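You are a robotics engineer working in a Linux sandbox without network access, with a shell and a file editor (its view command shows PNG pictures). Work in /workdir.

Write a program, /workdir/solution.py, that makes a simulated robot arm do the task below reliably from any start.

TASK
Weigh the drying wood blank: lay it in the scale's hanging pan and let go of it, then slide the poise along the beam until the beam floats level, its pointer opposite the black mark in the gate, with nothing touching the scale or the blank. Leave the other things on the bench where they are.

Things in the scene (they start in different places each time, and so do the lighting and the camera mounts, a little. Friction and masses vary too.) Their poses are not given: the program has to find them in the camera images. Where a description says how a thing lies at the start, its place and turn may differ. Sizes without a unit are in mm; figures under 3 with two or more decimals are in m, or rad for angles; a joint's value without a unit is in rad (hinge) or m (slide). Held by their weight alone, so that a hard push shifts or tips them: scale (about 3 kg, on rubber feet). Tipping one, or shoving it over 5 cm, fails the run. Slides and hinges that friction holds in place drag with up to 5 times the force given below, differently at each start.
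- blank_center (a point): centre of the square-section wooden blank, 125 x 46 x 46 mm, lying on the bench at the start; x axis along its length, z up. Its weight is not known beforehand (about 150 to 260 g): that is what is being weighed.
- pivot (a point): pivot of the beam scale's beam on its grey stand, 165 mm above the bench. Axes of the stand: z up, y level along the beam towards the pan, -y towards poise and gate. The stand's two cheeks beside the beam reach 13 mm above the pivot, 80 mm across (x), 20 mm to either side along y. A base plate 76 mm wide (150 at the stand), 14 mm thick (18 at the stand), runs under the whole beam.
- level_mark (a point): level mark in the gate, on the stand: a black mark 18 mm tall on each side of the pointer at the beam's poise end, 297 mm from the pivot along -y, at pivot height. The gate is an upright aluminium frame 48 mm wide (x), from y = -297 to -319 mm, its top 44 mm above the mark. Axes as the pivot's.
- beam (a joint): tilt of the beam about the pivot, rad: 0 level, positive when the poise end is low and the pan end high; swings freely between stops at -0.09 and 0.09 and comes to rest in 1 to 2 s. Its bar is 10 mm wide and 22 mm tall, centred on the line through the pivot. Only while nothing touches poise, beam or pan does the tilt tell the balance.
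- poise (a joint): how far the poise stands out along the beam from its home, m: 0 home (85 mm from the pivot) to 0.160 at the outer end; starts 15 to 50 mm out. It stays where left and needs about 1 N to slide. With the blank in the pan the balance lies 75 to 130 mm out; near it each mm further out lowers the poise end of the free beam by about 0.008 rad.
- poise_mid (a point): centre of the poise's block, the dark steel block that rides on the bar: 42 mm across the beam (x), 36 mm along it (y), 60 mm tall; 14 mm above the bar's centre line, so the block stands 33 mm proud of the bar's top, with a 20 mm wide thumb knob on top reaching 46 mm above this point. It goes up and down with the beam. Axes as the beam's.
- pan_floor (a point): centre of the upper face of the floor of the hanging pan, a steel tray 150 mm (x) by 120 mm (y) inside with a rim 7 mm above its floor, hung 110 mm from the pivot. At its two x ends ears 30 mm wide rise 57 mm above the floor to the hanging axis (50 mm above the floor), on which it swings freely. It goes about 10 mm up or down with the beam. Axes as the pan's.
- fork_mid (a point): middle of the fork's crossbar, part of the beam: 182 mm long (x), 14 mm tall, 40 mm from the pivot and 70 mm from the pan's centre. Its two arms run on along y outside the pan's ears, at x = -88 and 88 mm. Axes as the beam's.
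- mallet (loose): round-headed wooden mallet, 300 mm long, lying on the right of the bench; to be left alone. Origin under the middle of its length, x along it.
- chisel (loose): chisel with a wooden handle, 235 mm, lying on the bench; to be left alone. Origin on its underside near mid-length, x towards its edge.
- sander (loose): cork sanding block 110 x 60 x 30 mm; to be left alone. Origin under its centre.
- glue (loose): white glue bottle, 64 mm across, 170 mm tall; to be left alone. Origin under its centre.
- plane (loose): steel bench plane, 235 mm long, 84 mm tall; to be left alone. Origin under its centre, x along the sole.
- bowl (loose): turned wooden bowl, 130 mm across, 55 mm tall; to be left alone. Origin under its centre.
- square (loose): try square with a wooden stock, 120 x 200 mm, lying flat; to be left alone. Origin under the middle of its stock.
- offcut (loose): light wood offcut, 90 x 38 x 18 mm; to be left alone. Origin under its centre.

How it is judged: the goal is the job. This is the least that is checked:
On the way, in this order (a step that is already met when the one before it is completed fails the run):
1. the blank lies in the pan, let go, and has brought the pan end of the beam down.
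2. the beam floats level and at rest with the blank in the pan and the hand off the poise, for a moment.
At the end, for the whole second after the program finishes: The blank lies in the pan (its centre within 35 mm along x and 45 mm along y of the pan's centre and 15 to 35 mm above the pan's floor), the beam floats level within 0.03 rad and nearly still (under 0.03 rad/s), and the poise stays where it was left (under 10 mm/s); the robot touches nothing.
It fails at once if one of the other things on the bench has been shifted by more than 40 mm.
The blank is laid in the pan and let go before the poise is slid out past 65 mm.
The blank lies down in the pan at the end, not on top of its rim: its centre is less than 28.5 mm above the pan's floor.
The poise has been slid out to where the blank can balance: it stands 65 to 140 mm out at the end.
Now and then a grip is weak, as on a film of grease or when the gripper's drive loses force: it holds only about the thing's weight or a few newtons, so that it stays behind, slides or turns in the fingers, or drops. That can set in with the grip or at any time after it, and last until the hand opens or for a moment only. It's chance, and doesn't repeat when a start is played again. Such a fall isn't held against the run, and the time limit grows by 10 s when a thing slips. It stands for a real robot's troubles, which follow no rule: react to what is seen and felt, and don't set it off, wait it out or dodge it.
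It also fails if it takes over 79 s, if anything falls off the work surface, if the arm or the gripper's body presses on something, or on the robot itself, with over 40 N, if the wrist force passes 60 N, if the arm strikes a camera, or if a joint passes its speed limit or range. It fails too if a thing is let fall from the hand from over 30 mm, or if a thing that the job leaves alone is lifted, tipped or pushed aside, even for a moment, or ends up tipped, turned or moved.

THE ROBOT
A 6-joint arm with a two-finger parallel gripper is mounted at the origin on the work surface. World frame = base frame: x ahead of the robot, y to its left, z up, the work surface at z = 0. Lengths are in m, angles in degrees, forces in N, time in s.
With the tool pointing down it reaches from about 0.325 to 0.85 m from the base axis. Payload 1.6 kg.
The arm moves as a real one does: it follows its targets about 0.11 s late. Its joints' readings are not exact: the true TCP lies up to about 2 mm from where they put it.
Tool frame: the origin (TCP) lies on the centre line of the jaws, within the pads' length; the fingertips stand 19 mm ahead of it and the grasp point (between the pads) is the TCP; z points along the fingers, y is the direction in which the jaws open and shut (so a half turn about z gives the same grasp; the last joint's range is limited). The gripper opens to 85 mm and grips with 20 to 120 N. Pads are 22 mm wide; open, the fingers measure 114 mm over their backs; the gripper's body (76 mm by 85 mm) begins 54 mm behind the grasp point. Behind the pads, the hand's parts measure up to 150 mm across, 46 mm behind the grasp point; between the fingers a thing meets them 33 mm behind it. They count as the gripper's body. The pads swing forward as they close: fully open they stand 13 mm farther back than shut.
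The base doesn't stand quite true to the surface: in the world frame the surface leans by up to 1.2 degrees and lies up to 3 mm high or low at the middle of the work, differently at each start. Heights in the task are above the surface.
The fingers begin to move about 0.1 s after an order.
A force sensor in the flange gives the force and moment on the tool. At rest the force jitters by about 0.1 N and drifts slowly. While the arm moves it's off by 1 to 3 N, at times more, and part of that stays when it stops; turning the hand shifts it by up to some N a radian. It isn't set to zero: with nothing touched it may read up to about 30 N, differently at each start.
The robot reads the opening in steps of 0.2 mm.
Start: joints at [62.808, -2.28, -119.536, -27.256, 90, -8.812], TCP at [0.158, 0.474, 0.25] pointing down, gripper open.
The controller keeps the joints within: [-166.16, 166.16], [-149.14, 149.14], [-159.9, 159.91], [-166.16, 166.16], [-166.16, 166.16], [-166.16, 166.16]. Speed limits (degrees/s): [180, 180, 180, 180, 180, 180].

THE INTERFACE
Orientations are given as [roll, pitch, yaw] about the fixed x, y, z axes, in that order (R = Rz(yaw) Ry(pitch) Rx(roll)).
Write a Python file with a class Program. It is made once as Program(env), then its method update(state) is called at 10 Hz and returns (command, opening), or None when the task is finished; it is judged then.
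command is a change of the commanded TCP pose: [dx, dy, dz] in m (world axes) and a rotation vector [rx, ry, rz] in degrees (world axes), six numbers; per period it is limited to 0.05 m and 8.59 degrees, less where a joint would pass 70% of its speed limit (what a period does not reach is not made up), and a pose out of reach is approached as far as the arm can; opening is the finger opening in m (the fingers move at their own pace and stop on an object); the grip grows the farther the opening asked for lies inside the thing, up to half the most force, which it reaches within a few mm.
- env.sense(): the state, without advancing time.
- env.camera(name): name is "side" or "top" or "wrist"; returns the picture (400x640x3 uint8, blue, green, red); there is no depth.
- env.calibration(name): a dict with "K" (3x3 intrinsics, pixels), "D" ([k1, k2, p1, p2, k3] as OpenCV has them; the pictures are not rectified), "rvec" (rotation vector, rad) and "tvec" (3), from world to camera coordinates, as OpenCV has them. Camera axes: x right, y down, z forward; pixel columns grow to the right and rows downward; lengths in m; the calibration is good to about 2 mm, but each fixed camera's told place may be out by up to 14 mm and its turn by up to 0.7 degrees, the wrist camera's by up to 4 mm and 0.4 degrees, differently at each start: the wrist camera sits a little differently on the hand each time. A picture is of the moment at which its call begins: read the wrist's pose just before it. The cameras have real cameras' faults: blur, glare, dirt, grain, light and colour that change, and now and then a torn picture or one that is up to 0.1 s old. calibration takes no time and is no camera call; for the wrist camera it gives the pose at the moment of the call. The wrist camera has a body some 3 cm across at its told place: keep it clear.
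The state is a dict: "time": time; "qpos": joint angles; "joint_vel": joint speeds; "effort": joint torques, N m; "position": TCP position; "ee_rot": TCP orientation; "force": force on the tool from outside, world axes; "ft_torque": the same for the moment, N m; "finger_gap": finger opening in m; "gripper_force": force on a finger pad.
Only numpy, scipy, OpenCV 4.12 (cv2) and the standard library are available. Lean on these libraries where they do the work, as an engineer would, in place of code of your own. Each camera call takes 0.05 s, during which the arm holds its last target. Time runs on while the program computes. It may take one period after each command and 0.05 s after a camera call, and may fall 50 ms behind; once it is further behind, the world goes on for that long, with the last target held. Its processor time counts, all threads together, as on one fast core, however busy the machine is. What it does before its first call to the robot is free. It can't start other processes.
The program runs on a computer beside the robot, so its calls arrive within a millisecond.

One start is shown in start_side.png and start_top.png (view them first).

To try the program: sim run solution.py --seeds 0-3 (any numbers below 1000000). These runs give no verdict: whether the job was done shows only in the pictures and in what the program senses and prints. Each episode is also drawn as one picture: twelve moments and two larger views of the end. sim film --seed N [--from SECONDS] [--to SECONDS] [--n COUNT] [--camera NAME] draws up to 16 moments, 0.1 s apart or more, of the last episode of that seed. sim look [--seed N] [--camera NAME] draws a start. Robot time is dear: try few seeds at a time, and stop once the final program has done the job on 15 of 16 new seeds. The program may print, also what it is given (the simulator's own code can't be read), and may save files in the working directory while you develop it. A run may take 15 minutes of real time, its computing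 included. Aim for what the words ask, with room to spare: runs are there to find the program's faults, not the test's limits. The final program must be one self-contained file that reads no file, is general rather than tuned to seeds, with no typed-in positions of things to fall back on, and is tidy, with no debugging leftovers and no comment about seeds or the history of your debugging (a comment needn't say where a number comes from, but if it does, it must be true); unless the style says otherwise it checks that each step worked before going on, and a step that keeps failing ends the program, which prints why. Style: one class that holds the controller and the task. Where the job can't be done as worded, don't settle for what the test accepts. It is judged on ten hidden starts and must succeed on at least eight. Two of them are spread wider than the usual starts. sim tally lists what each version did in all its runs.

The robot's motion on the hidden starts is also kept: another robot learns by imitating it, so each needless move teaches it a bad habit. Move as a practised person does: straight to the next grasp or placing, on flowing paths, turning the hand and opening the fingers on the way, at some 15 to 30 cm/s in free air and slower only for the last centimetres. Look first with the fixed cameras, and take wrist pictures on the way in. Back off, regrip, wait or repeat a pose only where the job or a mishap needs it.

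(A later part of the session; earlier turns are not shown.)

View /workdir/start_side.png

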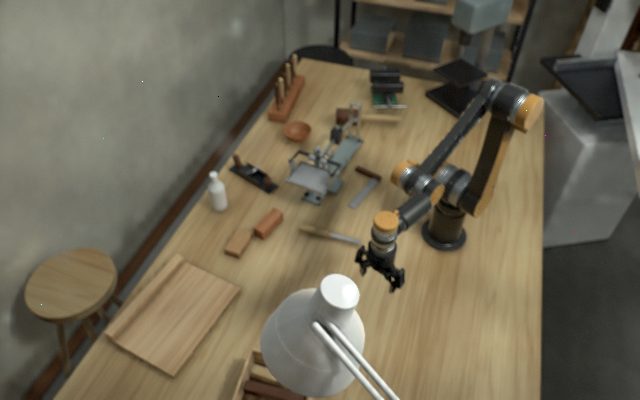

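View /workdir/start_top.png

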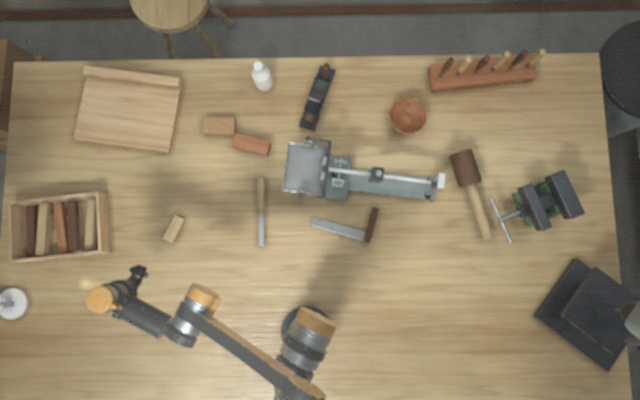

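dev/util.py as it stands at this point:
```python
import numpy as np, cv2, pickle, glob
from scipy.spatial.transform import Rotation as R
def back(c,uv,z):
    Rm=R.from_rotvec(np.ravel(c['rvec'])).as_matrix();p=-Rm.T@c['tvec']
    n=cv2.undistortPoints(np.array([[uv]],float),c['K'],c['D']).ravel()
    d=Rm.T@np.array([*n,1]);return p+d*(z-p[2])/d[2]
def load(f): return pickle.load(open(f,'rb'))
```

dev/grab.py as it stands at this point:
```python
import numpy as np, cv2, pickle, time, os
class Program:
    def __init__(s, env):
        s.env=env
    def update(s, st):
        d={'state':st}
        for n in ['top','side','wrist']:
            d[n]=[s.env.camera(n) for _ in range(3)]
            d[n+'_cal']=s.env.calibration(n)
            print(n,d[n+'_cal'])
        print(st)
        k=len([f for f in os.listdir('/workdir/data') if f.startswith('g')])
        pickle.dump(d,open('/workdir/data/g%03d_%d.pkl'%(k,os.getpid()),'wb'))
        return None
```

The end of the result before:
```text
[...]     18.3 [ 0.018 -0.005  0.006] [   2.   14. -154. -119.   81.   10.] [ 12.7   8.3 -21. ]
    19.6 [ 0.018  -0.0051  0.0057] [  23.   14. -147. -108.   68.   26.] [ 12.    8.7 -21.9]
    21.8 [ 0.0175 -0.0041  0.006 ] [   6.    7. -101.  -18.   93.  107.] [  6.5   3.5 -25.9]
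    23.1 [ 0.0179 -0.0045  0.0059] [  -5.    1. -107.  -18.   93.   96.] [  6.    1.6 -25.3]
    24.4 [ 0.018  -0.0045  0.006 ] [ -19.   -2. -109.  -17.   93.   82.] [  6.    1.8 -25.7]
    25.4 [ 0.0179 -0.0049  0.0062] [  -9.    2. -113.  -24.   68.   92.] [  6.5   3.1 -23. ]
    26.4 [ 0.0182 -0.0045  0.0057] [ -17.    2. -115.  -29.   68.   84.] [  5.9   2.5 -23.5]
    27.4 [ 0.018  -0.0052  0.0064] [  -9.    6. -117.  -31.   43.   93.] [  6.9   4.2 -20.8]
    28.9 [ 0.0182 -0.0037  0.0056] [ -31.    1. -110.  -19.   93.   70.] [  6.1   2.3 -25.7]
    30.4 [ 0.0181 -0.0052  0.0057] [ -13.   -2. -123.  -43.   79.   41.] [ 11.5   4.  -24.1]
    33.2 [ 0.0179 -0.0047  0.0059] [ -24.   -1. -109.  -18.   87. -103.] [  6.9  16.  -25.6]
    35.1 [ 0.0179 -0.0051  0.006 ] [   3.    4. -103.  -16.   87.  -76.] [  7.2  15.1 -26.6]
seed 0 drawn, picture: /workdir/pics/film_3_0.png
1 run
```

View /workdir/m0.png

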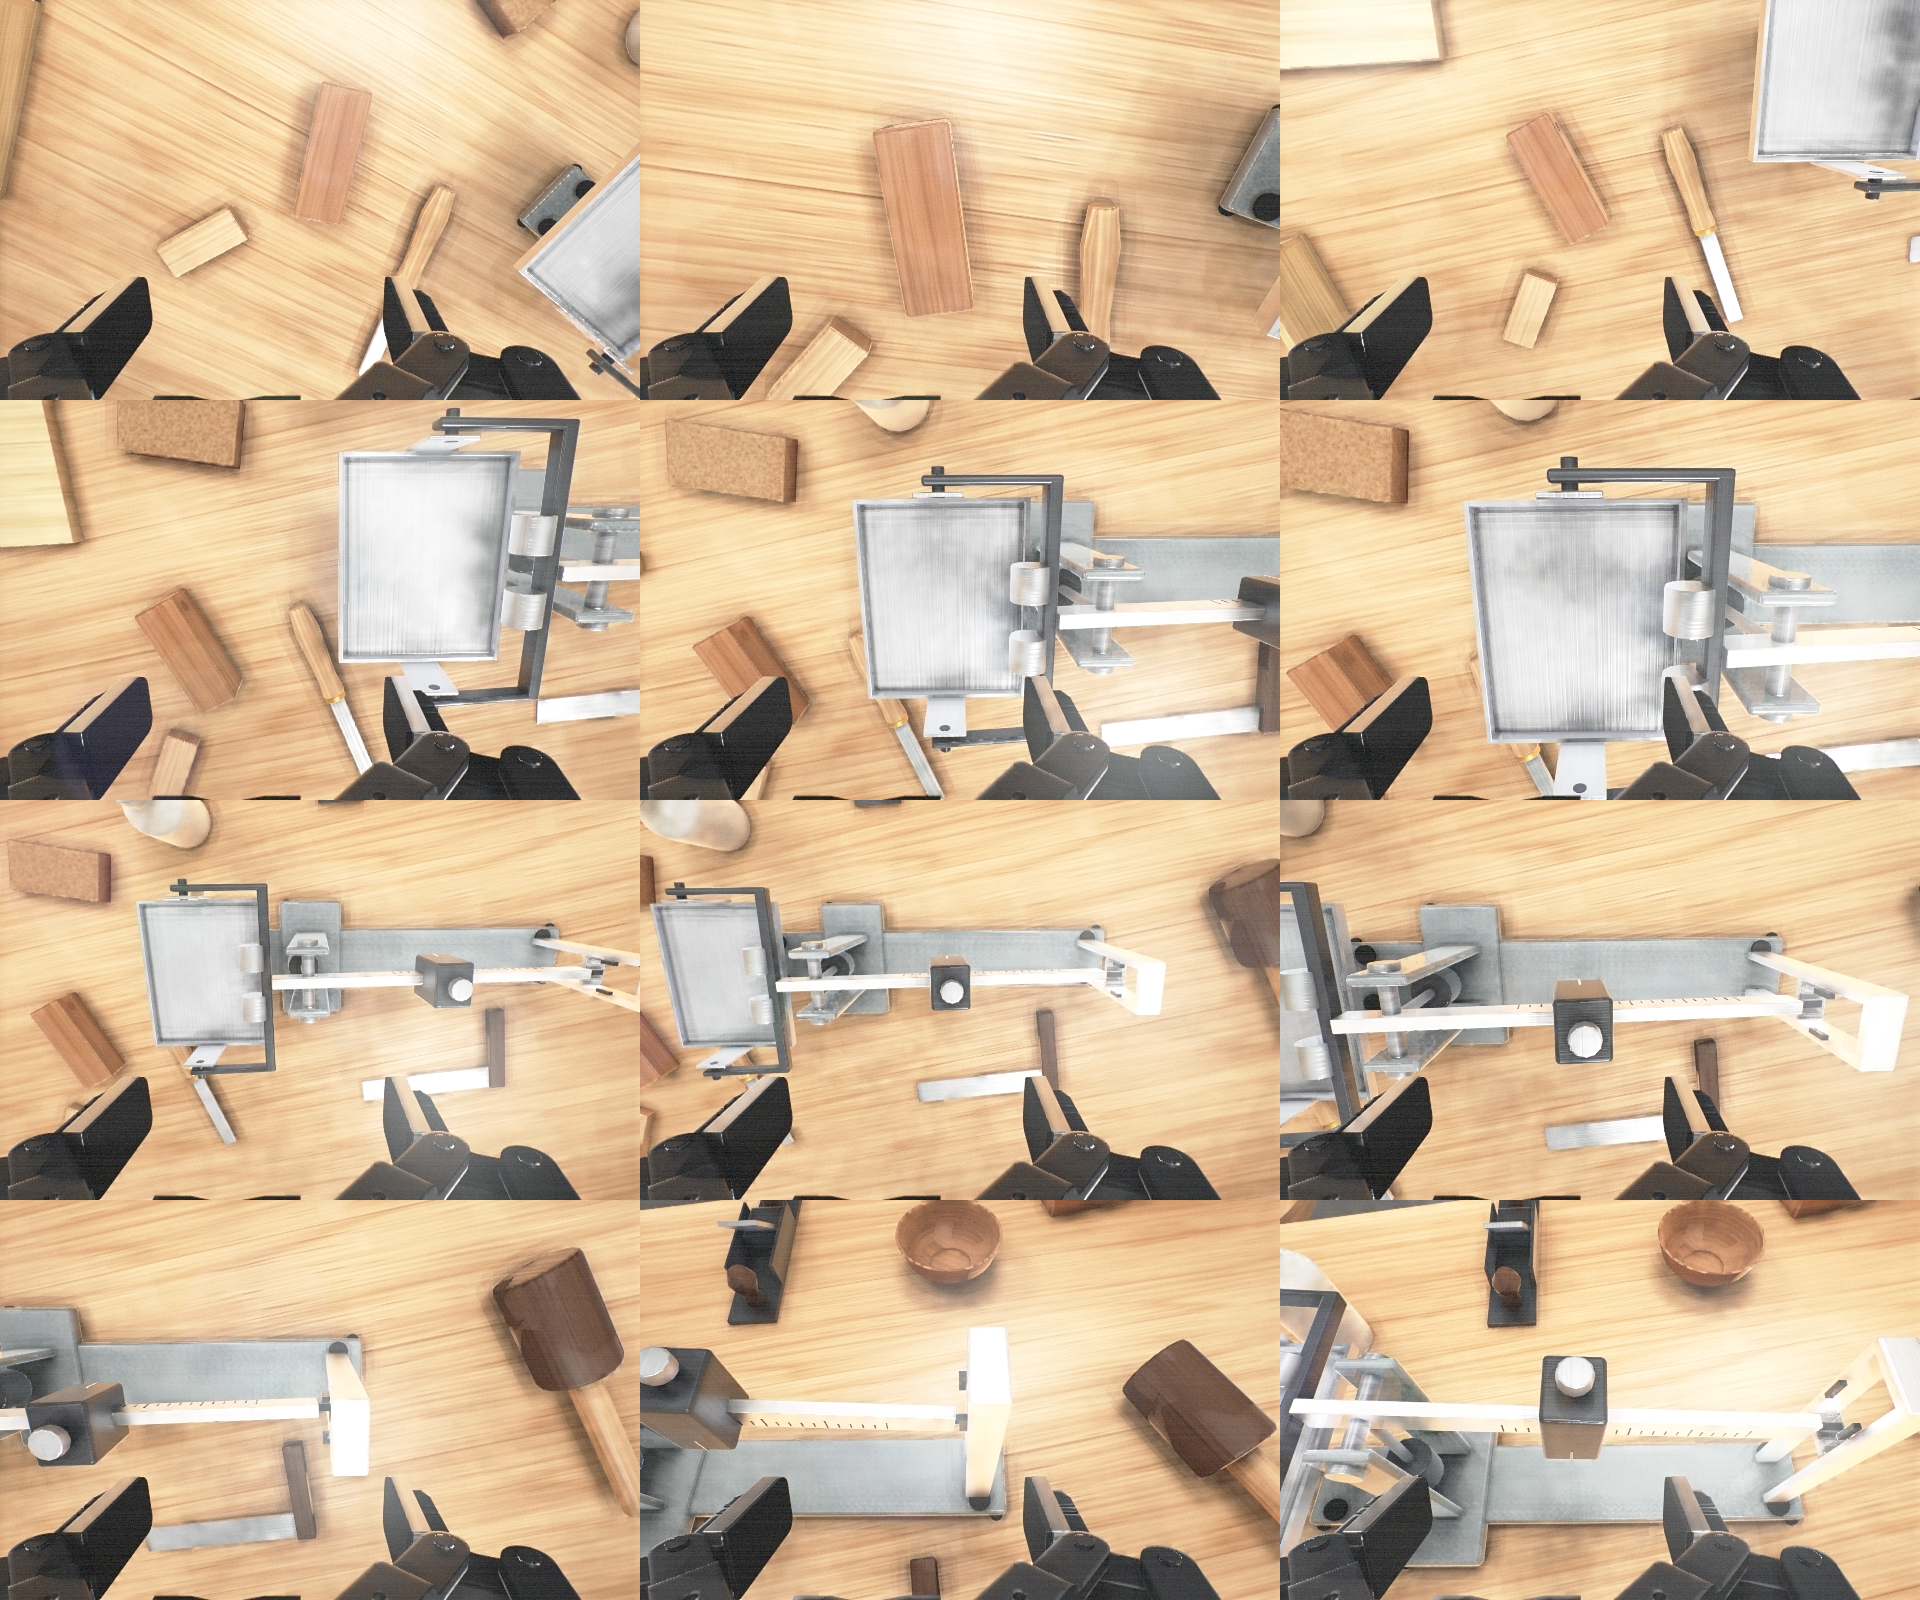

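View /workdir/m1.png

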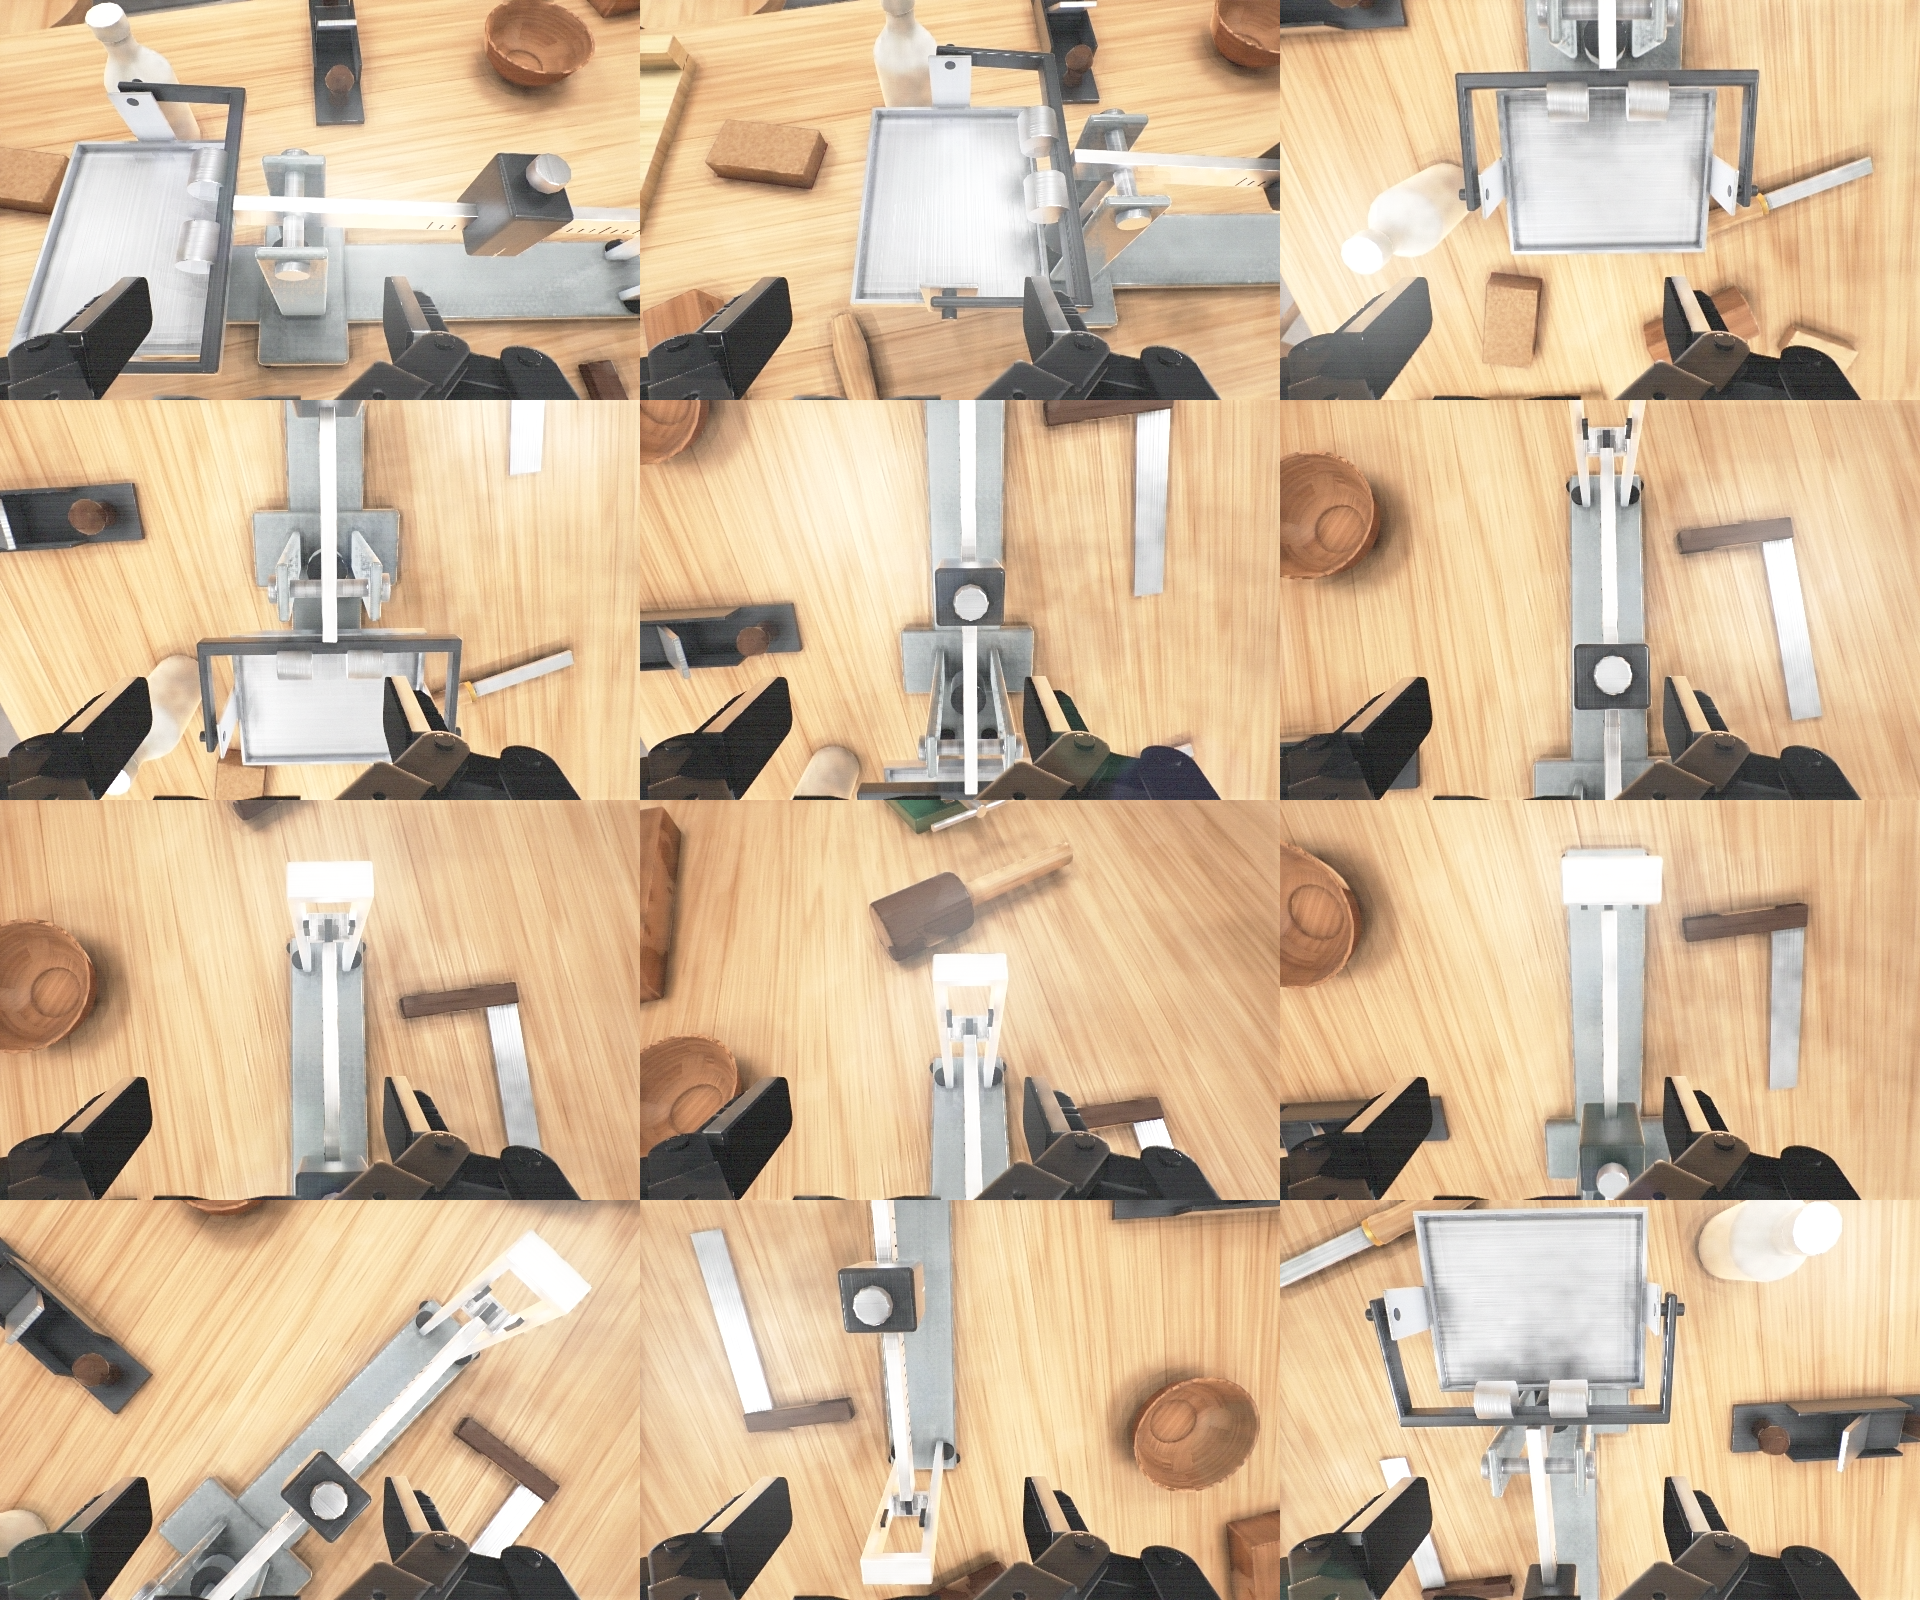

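```bash
cd /workdir; python3 -c "
import sys;sys.path.insert(0,'dev')
from util import *
d=load('data/survey.pkl')
def z(i,x,y,w=200,h=160,f=4): return cv2.resize(d[i]['im'][y:y+h,x:x+w],None,fx=f,fy=f,interpolation=cv2.INTER_CUBIC)
cv2.imwrite('m.png',np.vstack([np.hstack([z(11,440,130),z(8,440,120)]),np.hstack([z(18,230,50),z(12,150,130)]),np.hstack([z(10,220,120,200,200,4)[100:740],z(11,180,130)])]))
"
```

View /workdir/m.png

View /workdir/pics/film_3_0.png

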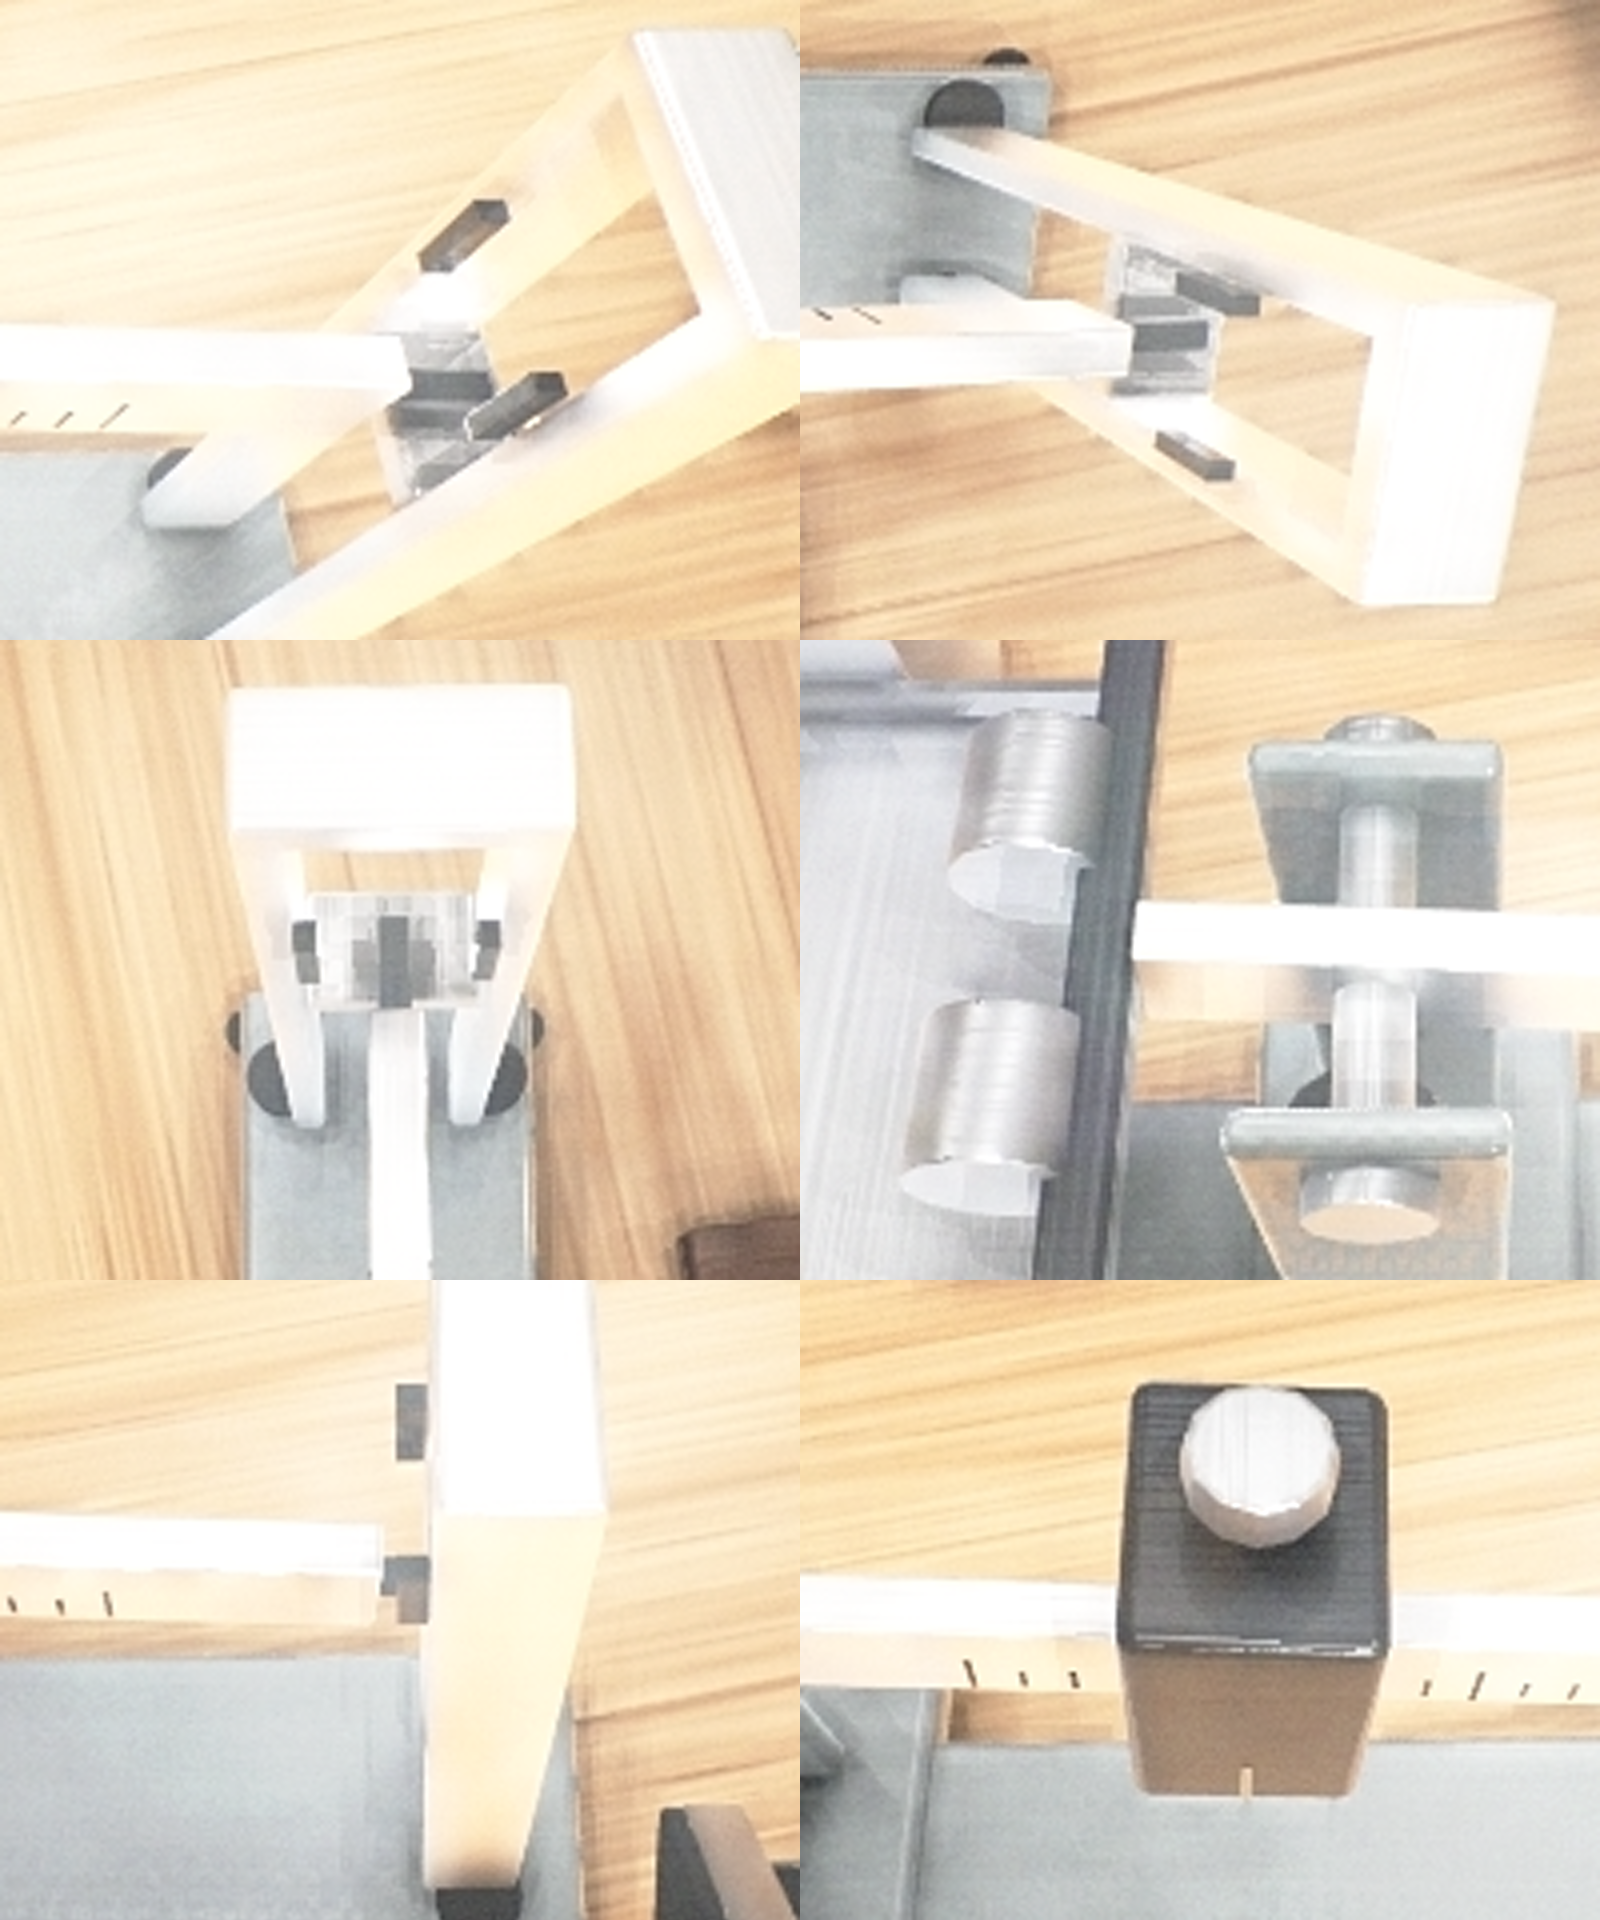

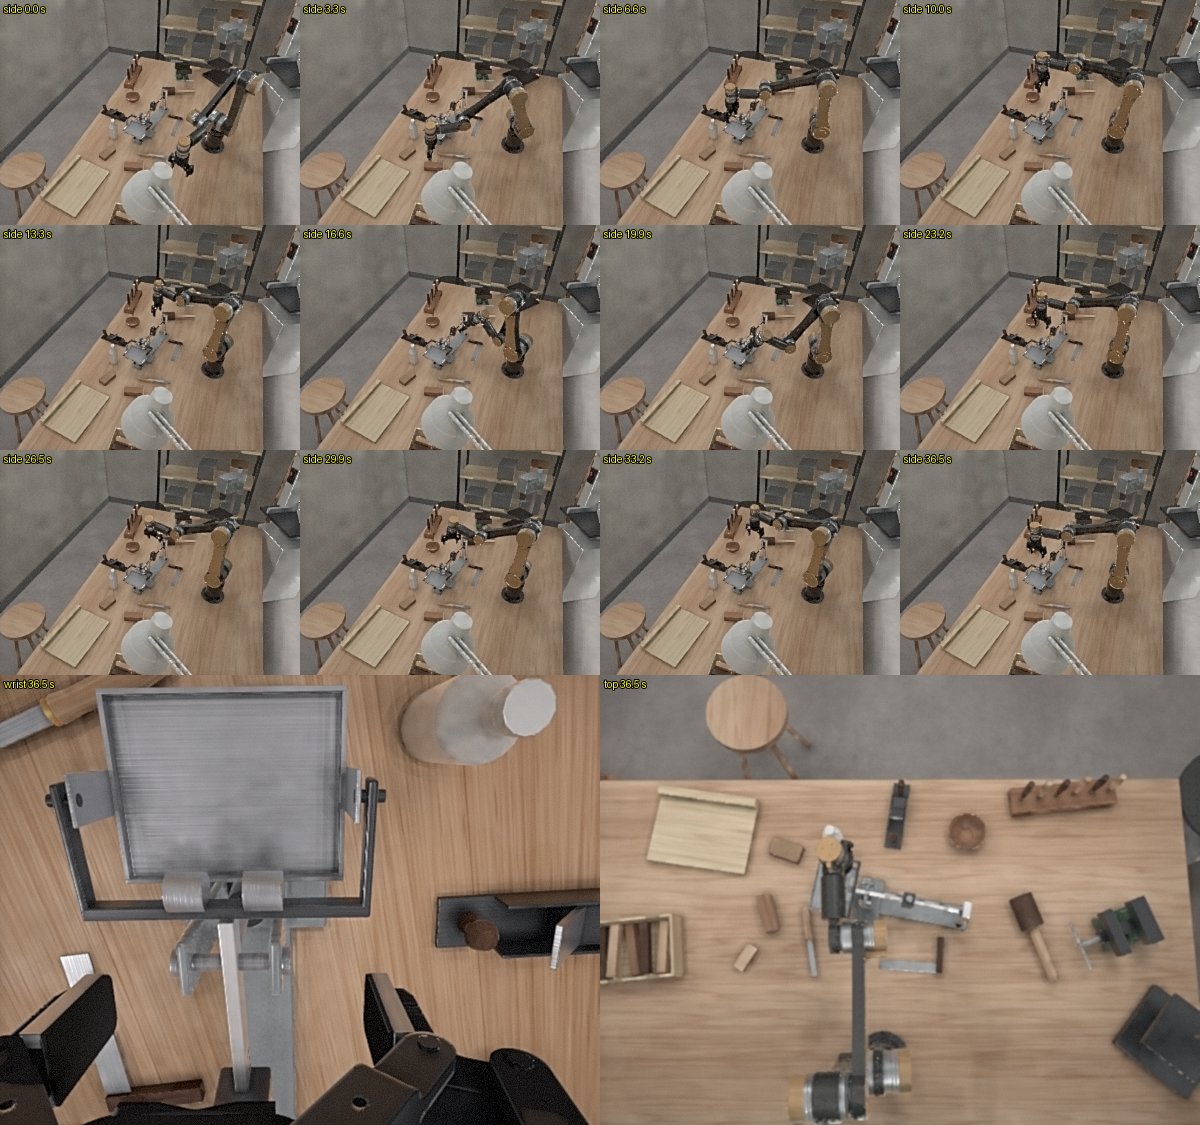

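```bash
cd /workdir; sed -i '/print(/d' dev/grab.py; for r in 2-7 8-13 14-19 20-25; do sim run dev/grab.py --seeds $r | grep -c ran; done; ls data; python3 -c "
import sys;sys.path.insert(0,'dev')
from util import *
ds=[load(f) for f in sorted(glob.glob('data/g*'))]
ims=[np.hstack([np.median(d['top'],0)[50:290,120:480],np.median(d['side'],0)[90:330,140:420]]).astype('uint8') for d in ds]
for i,m in enumerate(ims): cv2.putText(m,str(i),(5,20),0,.7,(0,0,255),2)
ims.append(ims[0]*0)
cv2.imwrite('m.png',np.vstack([np.hstack(ims[i*3:i*3+3]) for i in range(9)]))
ims=[cv2.resize(d['wrist'][0],None,fx=.5,fy=.5) for d in ds];ims+=[ims[0]*0]*4
cv2.imwrite('w.png',np.vstack([np.hstack(ims[i*6:i*6+6]) for i in range(5)]))
"
```

View /workdir/m.png

View /workdir/w.png

```text
6
6
6
6
g000_888.pkl
g001_889.pkl
g002_4539.pkl
g003_4541.pkl
g004_4543.pkl
g005_4544.pkl
g006_6441.pkl
g007_6444.pkl
g008_7404.pkl
g009_7402.pkl
g010_7399.pkl
g011_7401.pkl
g012_9356.pkl
g013_9359.pkl
g014_10319.pkl
g015_10312.pkl
g016_10313.pkl
g017_10315.pkl
g018_12268.pkl
g019_12265.pkl
g020_13331.pkl
g021_13332.pkl
g022_13330.pkl
g023_13329.pkl
g024_15230.pkl
g025_15233.pkl
survey.pkl
```

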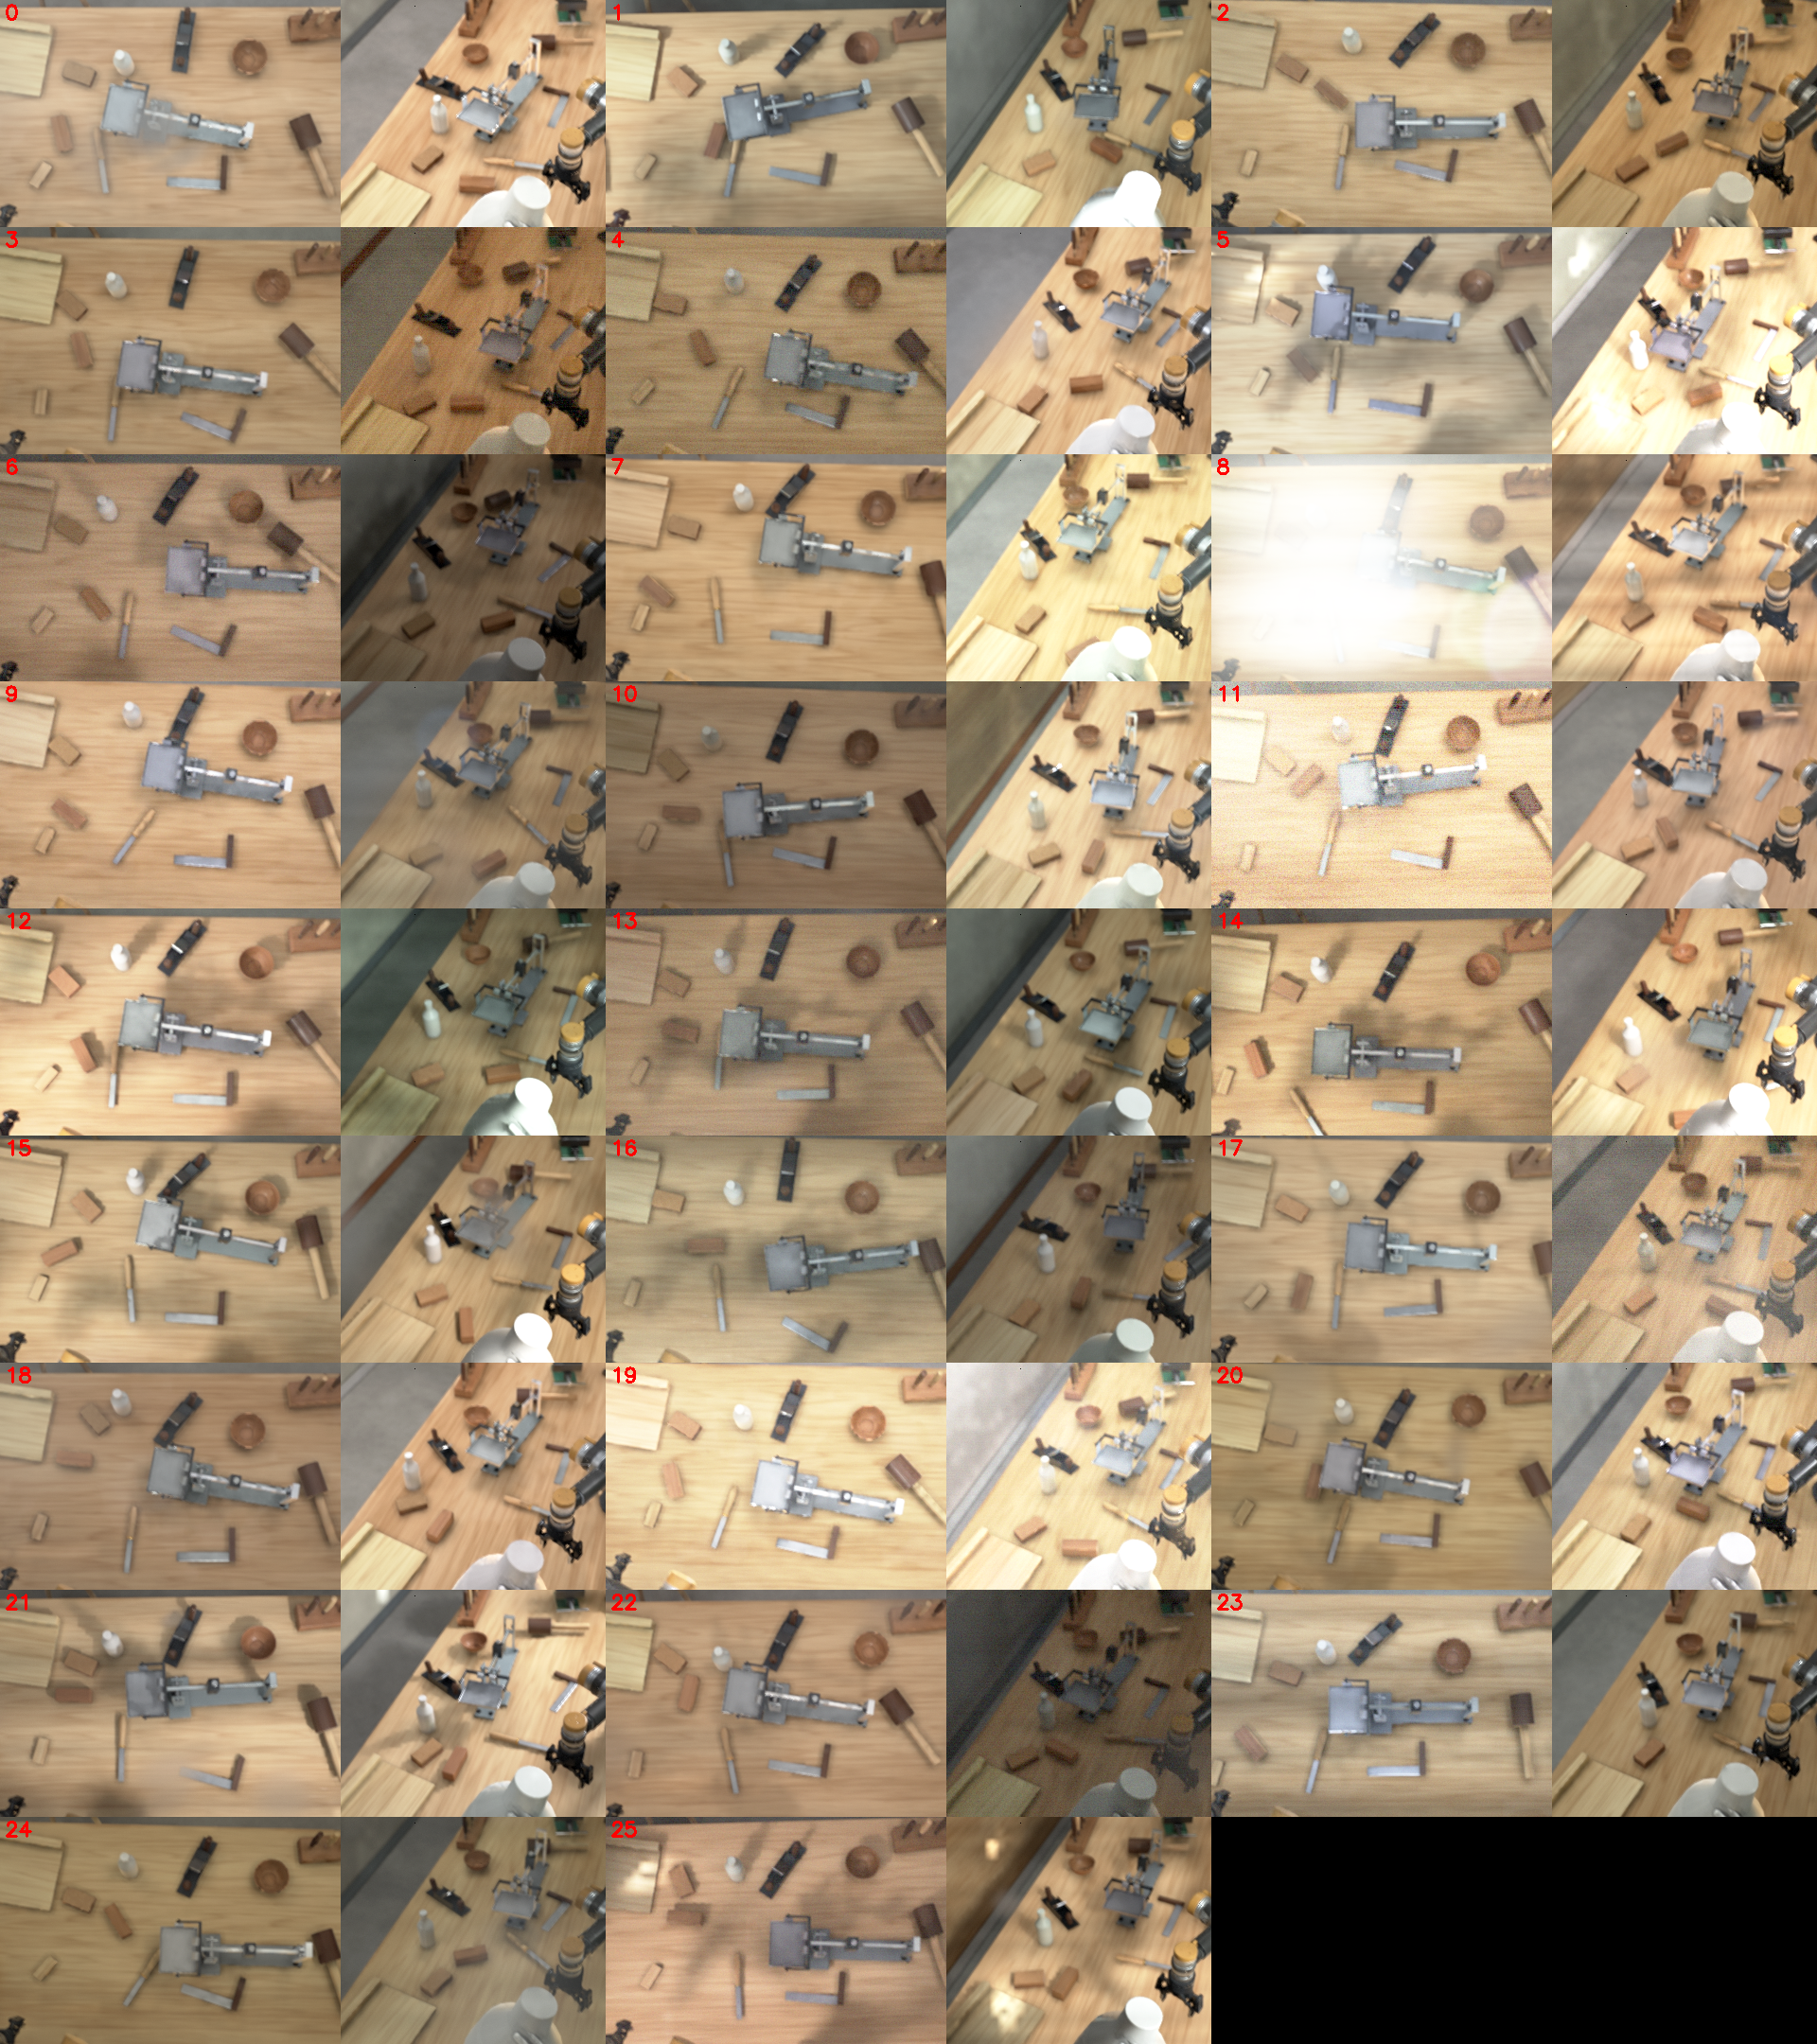

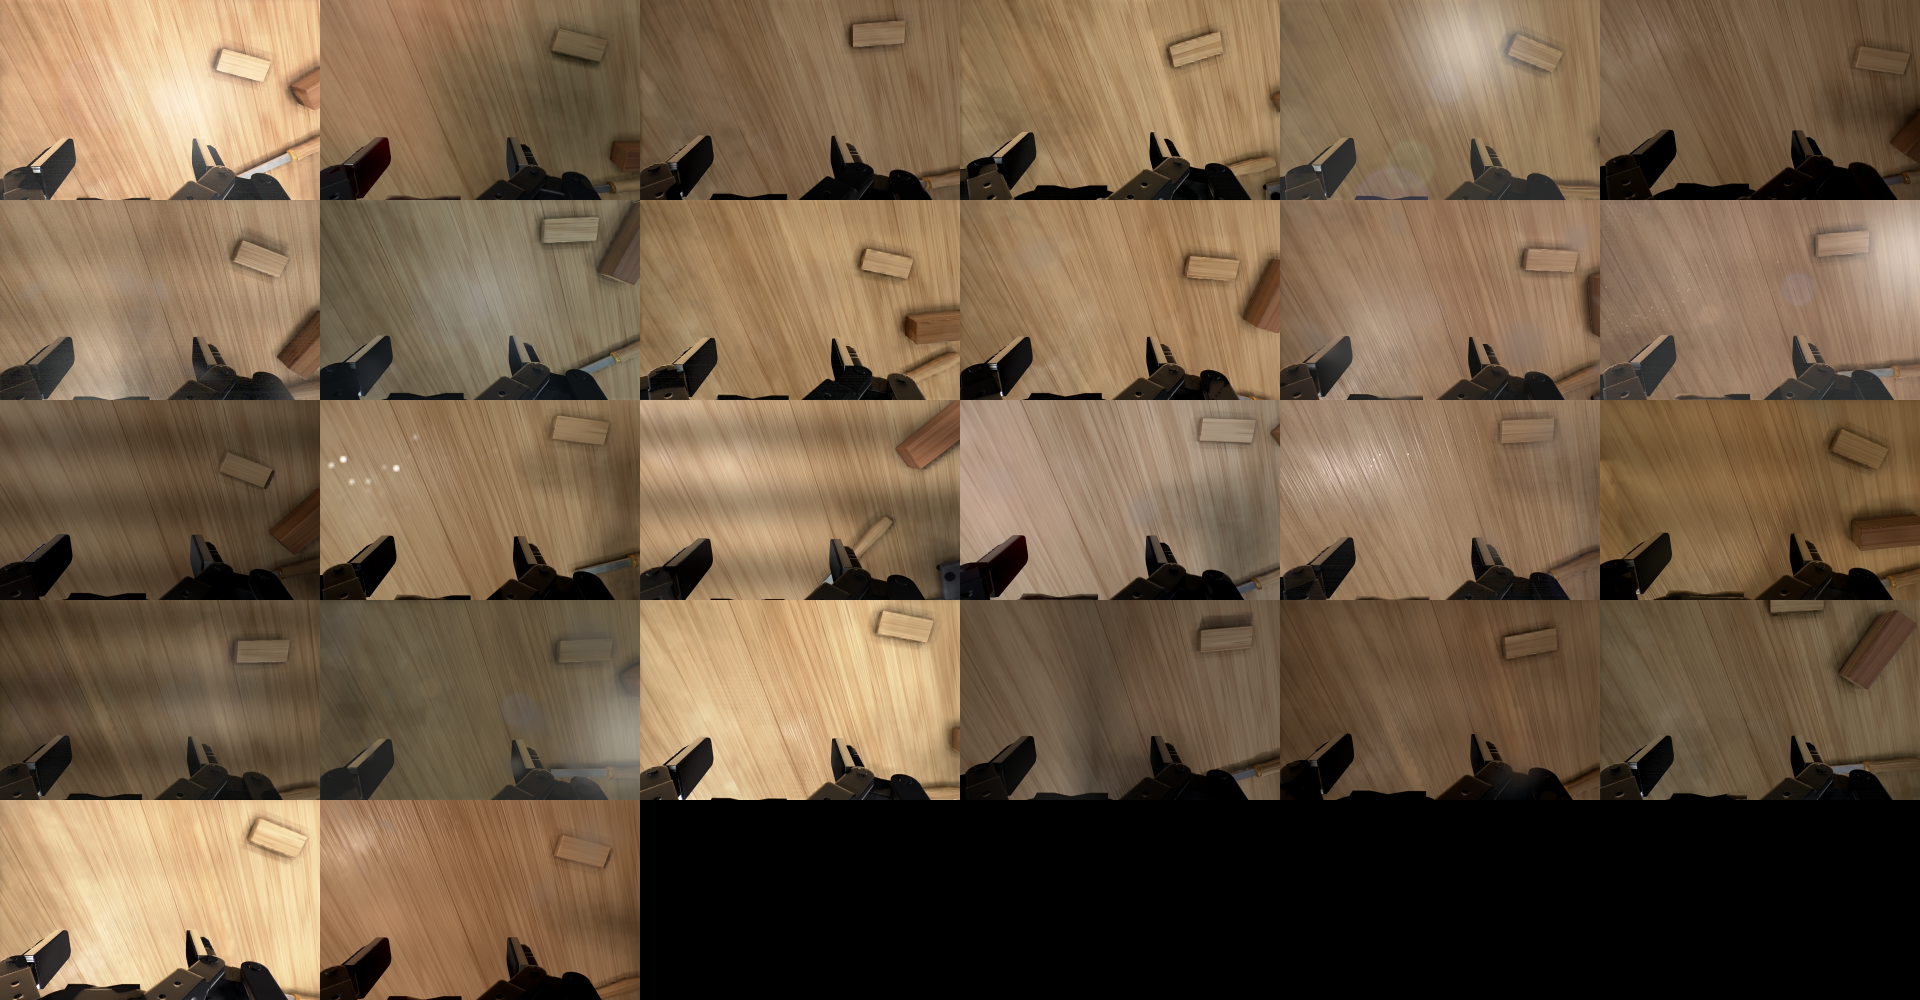

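```bash
cd /workdir; cat > dev/geo.py <<'E'
import sys;sys.path.insert(0,'dev')
from util import *
d=load('data/survey.pkl')
def cam(i):
    c=d[i]['cal'];Rm=R.from_rotvec(c['rvec']).as_matrix();return Rm,-Rm.T@c['tvec'],c
def tri(obs):
    A=np.zeros((3,3));b=np.zeros(3);L=[]
    for i,uv in obs.items():
        Rm,p,c=cam(i);n=cv2.undistortPoints(np.array([[uv]],float),c['K'],c['D']).ravel()
        v=Rm.T@np.array([*n,1]);v/=np.linalg.norm(v);M=np.eye(3)-np.outer(v,v);A+=M;b+=M@p;L.append((M,p))
    x=np.linalg.solve(A,b);return x,[round(np.linalg.norm(M@(x-p))*1e3,1) for M,p in L]
if __name__=='__main__':
    P={'gate+x-297':{8:(591.5,196),18:(287,86),11:(598,138),9:(329.5,202)},
    'gate-x-297':{8:(580.5,270),18:(374,86),11:(629,214),9:(333,274)},
    'gate-x-319':{8:(613,270),18:(372,61.5),9:(368.5,274)},
    'pan++':{3:(339,52),4:(213,100),5:(184,102),6:(137,101),14:(228,252),13:(231,108),23:(366,9)},
    'pan-+':{3:(339,262),4:(227,296),5:(207,342),6:(149,246),14:(425,250),13:(212,303),23:(134,11)},
    'bar+':{4:(423,75),5:(454,69),6:(267,84),14:(175,73),12:(245,88),23:(390,223)},
    'bar-':{6:(275,269),14:(478,70),12:(219,372),23:(120,225)},
    'base+far':{8:(502,138),7:(468,130),9:(362,139)},
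    'cross+-':{8:(218,106),7:(241,104),6:(341,102),9:(77,110)},
    }
    for k,o in P.items(): x,r=tri(o);print(k,x.round(4),r)
E
python3 dev/geo.py
```

```text
gate+x-297 [ 0.481  -0.2563  0.2108] [np.float64(1.8), np.float64(1.7), np.float64(0.5), np.float64(1.7)]
gate-x-297 [ 0.4354 -0.2492  0.2096] [np.float64(1.4), np.float64(1.7), np.float64(0.7), np.float64(0.4)]
gate-x-319 [ 0.4306 -0.2689  0.2062] [np.float64(2.4), np.float64(3.3), np.float64(1.4)]
pan++ [0.6245 0.1978 0.138 ] [np.float64(0.7), np.float64(0.8), np.float64(1.3), np.float64(1.7), np.float64(2.8), np.float64(1.7), np.float64(2.7)]
pan-+ [0.4718 0.2268 0.1389] [np.float64(0.9), np.float64(1.0), np.float64(1.2), np.float64(4.8), np.float64(1.4), np.float64(3.0), np.float64(3.2)]
bar+ [0.6125 0.0598 0.1777] [np.float64(0.9), np.float64(1.2), np.float64(1.7), np.float64(3.2), np.float64(1.6), np.float64(4.1)]
bar- [0.4324 0.0932 0.1736] [np.float64(0.2), np.float64(3.1), np.float64(1.1), np.float64(2.4)]
base+far [ 0.4889 -0.2952  0.0116] [np.float64(2.4), np.float64(2.9), np.float64(1.1)]
cross+- [ 0.578  -0.0083  0.0088] [np.float64(0.3), np.float64(1.8), np.float64(2.4), np.float64(3.2)]
```

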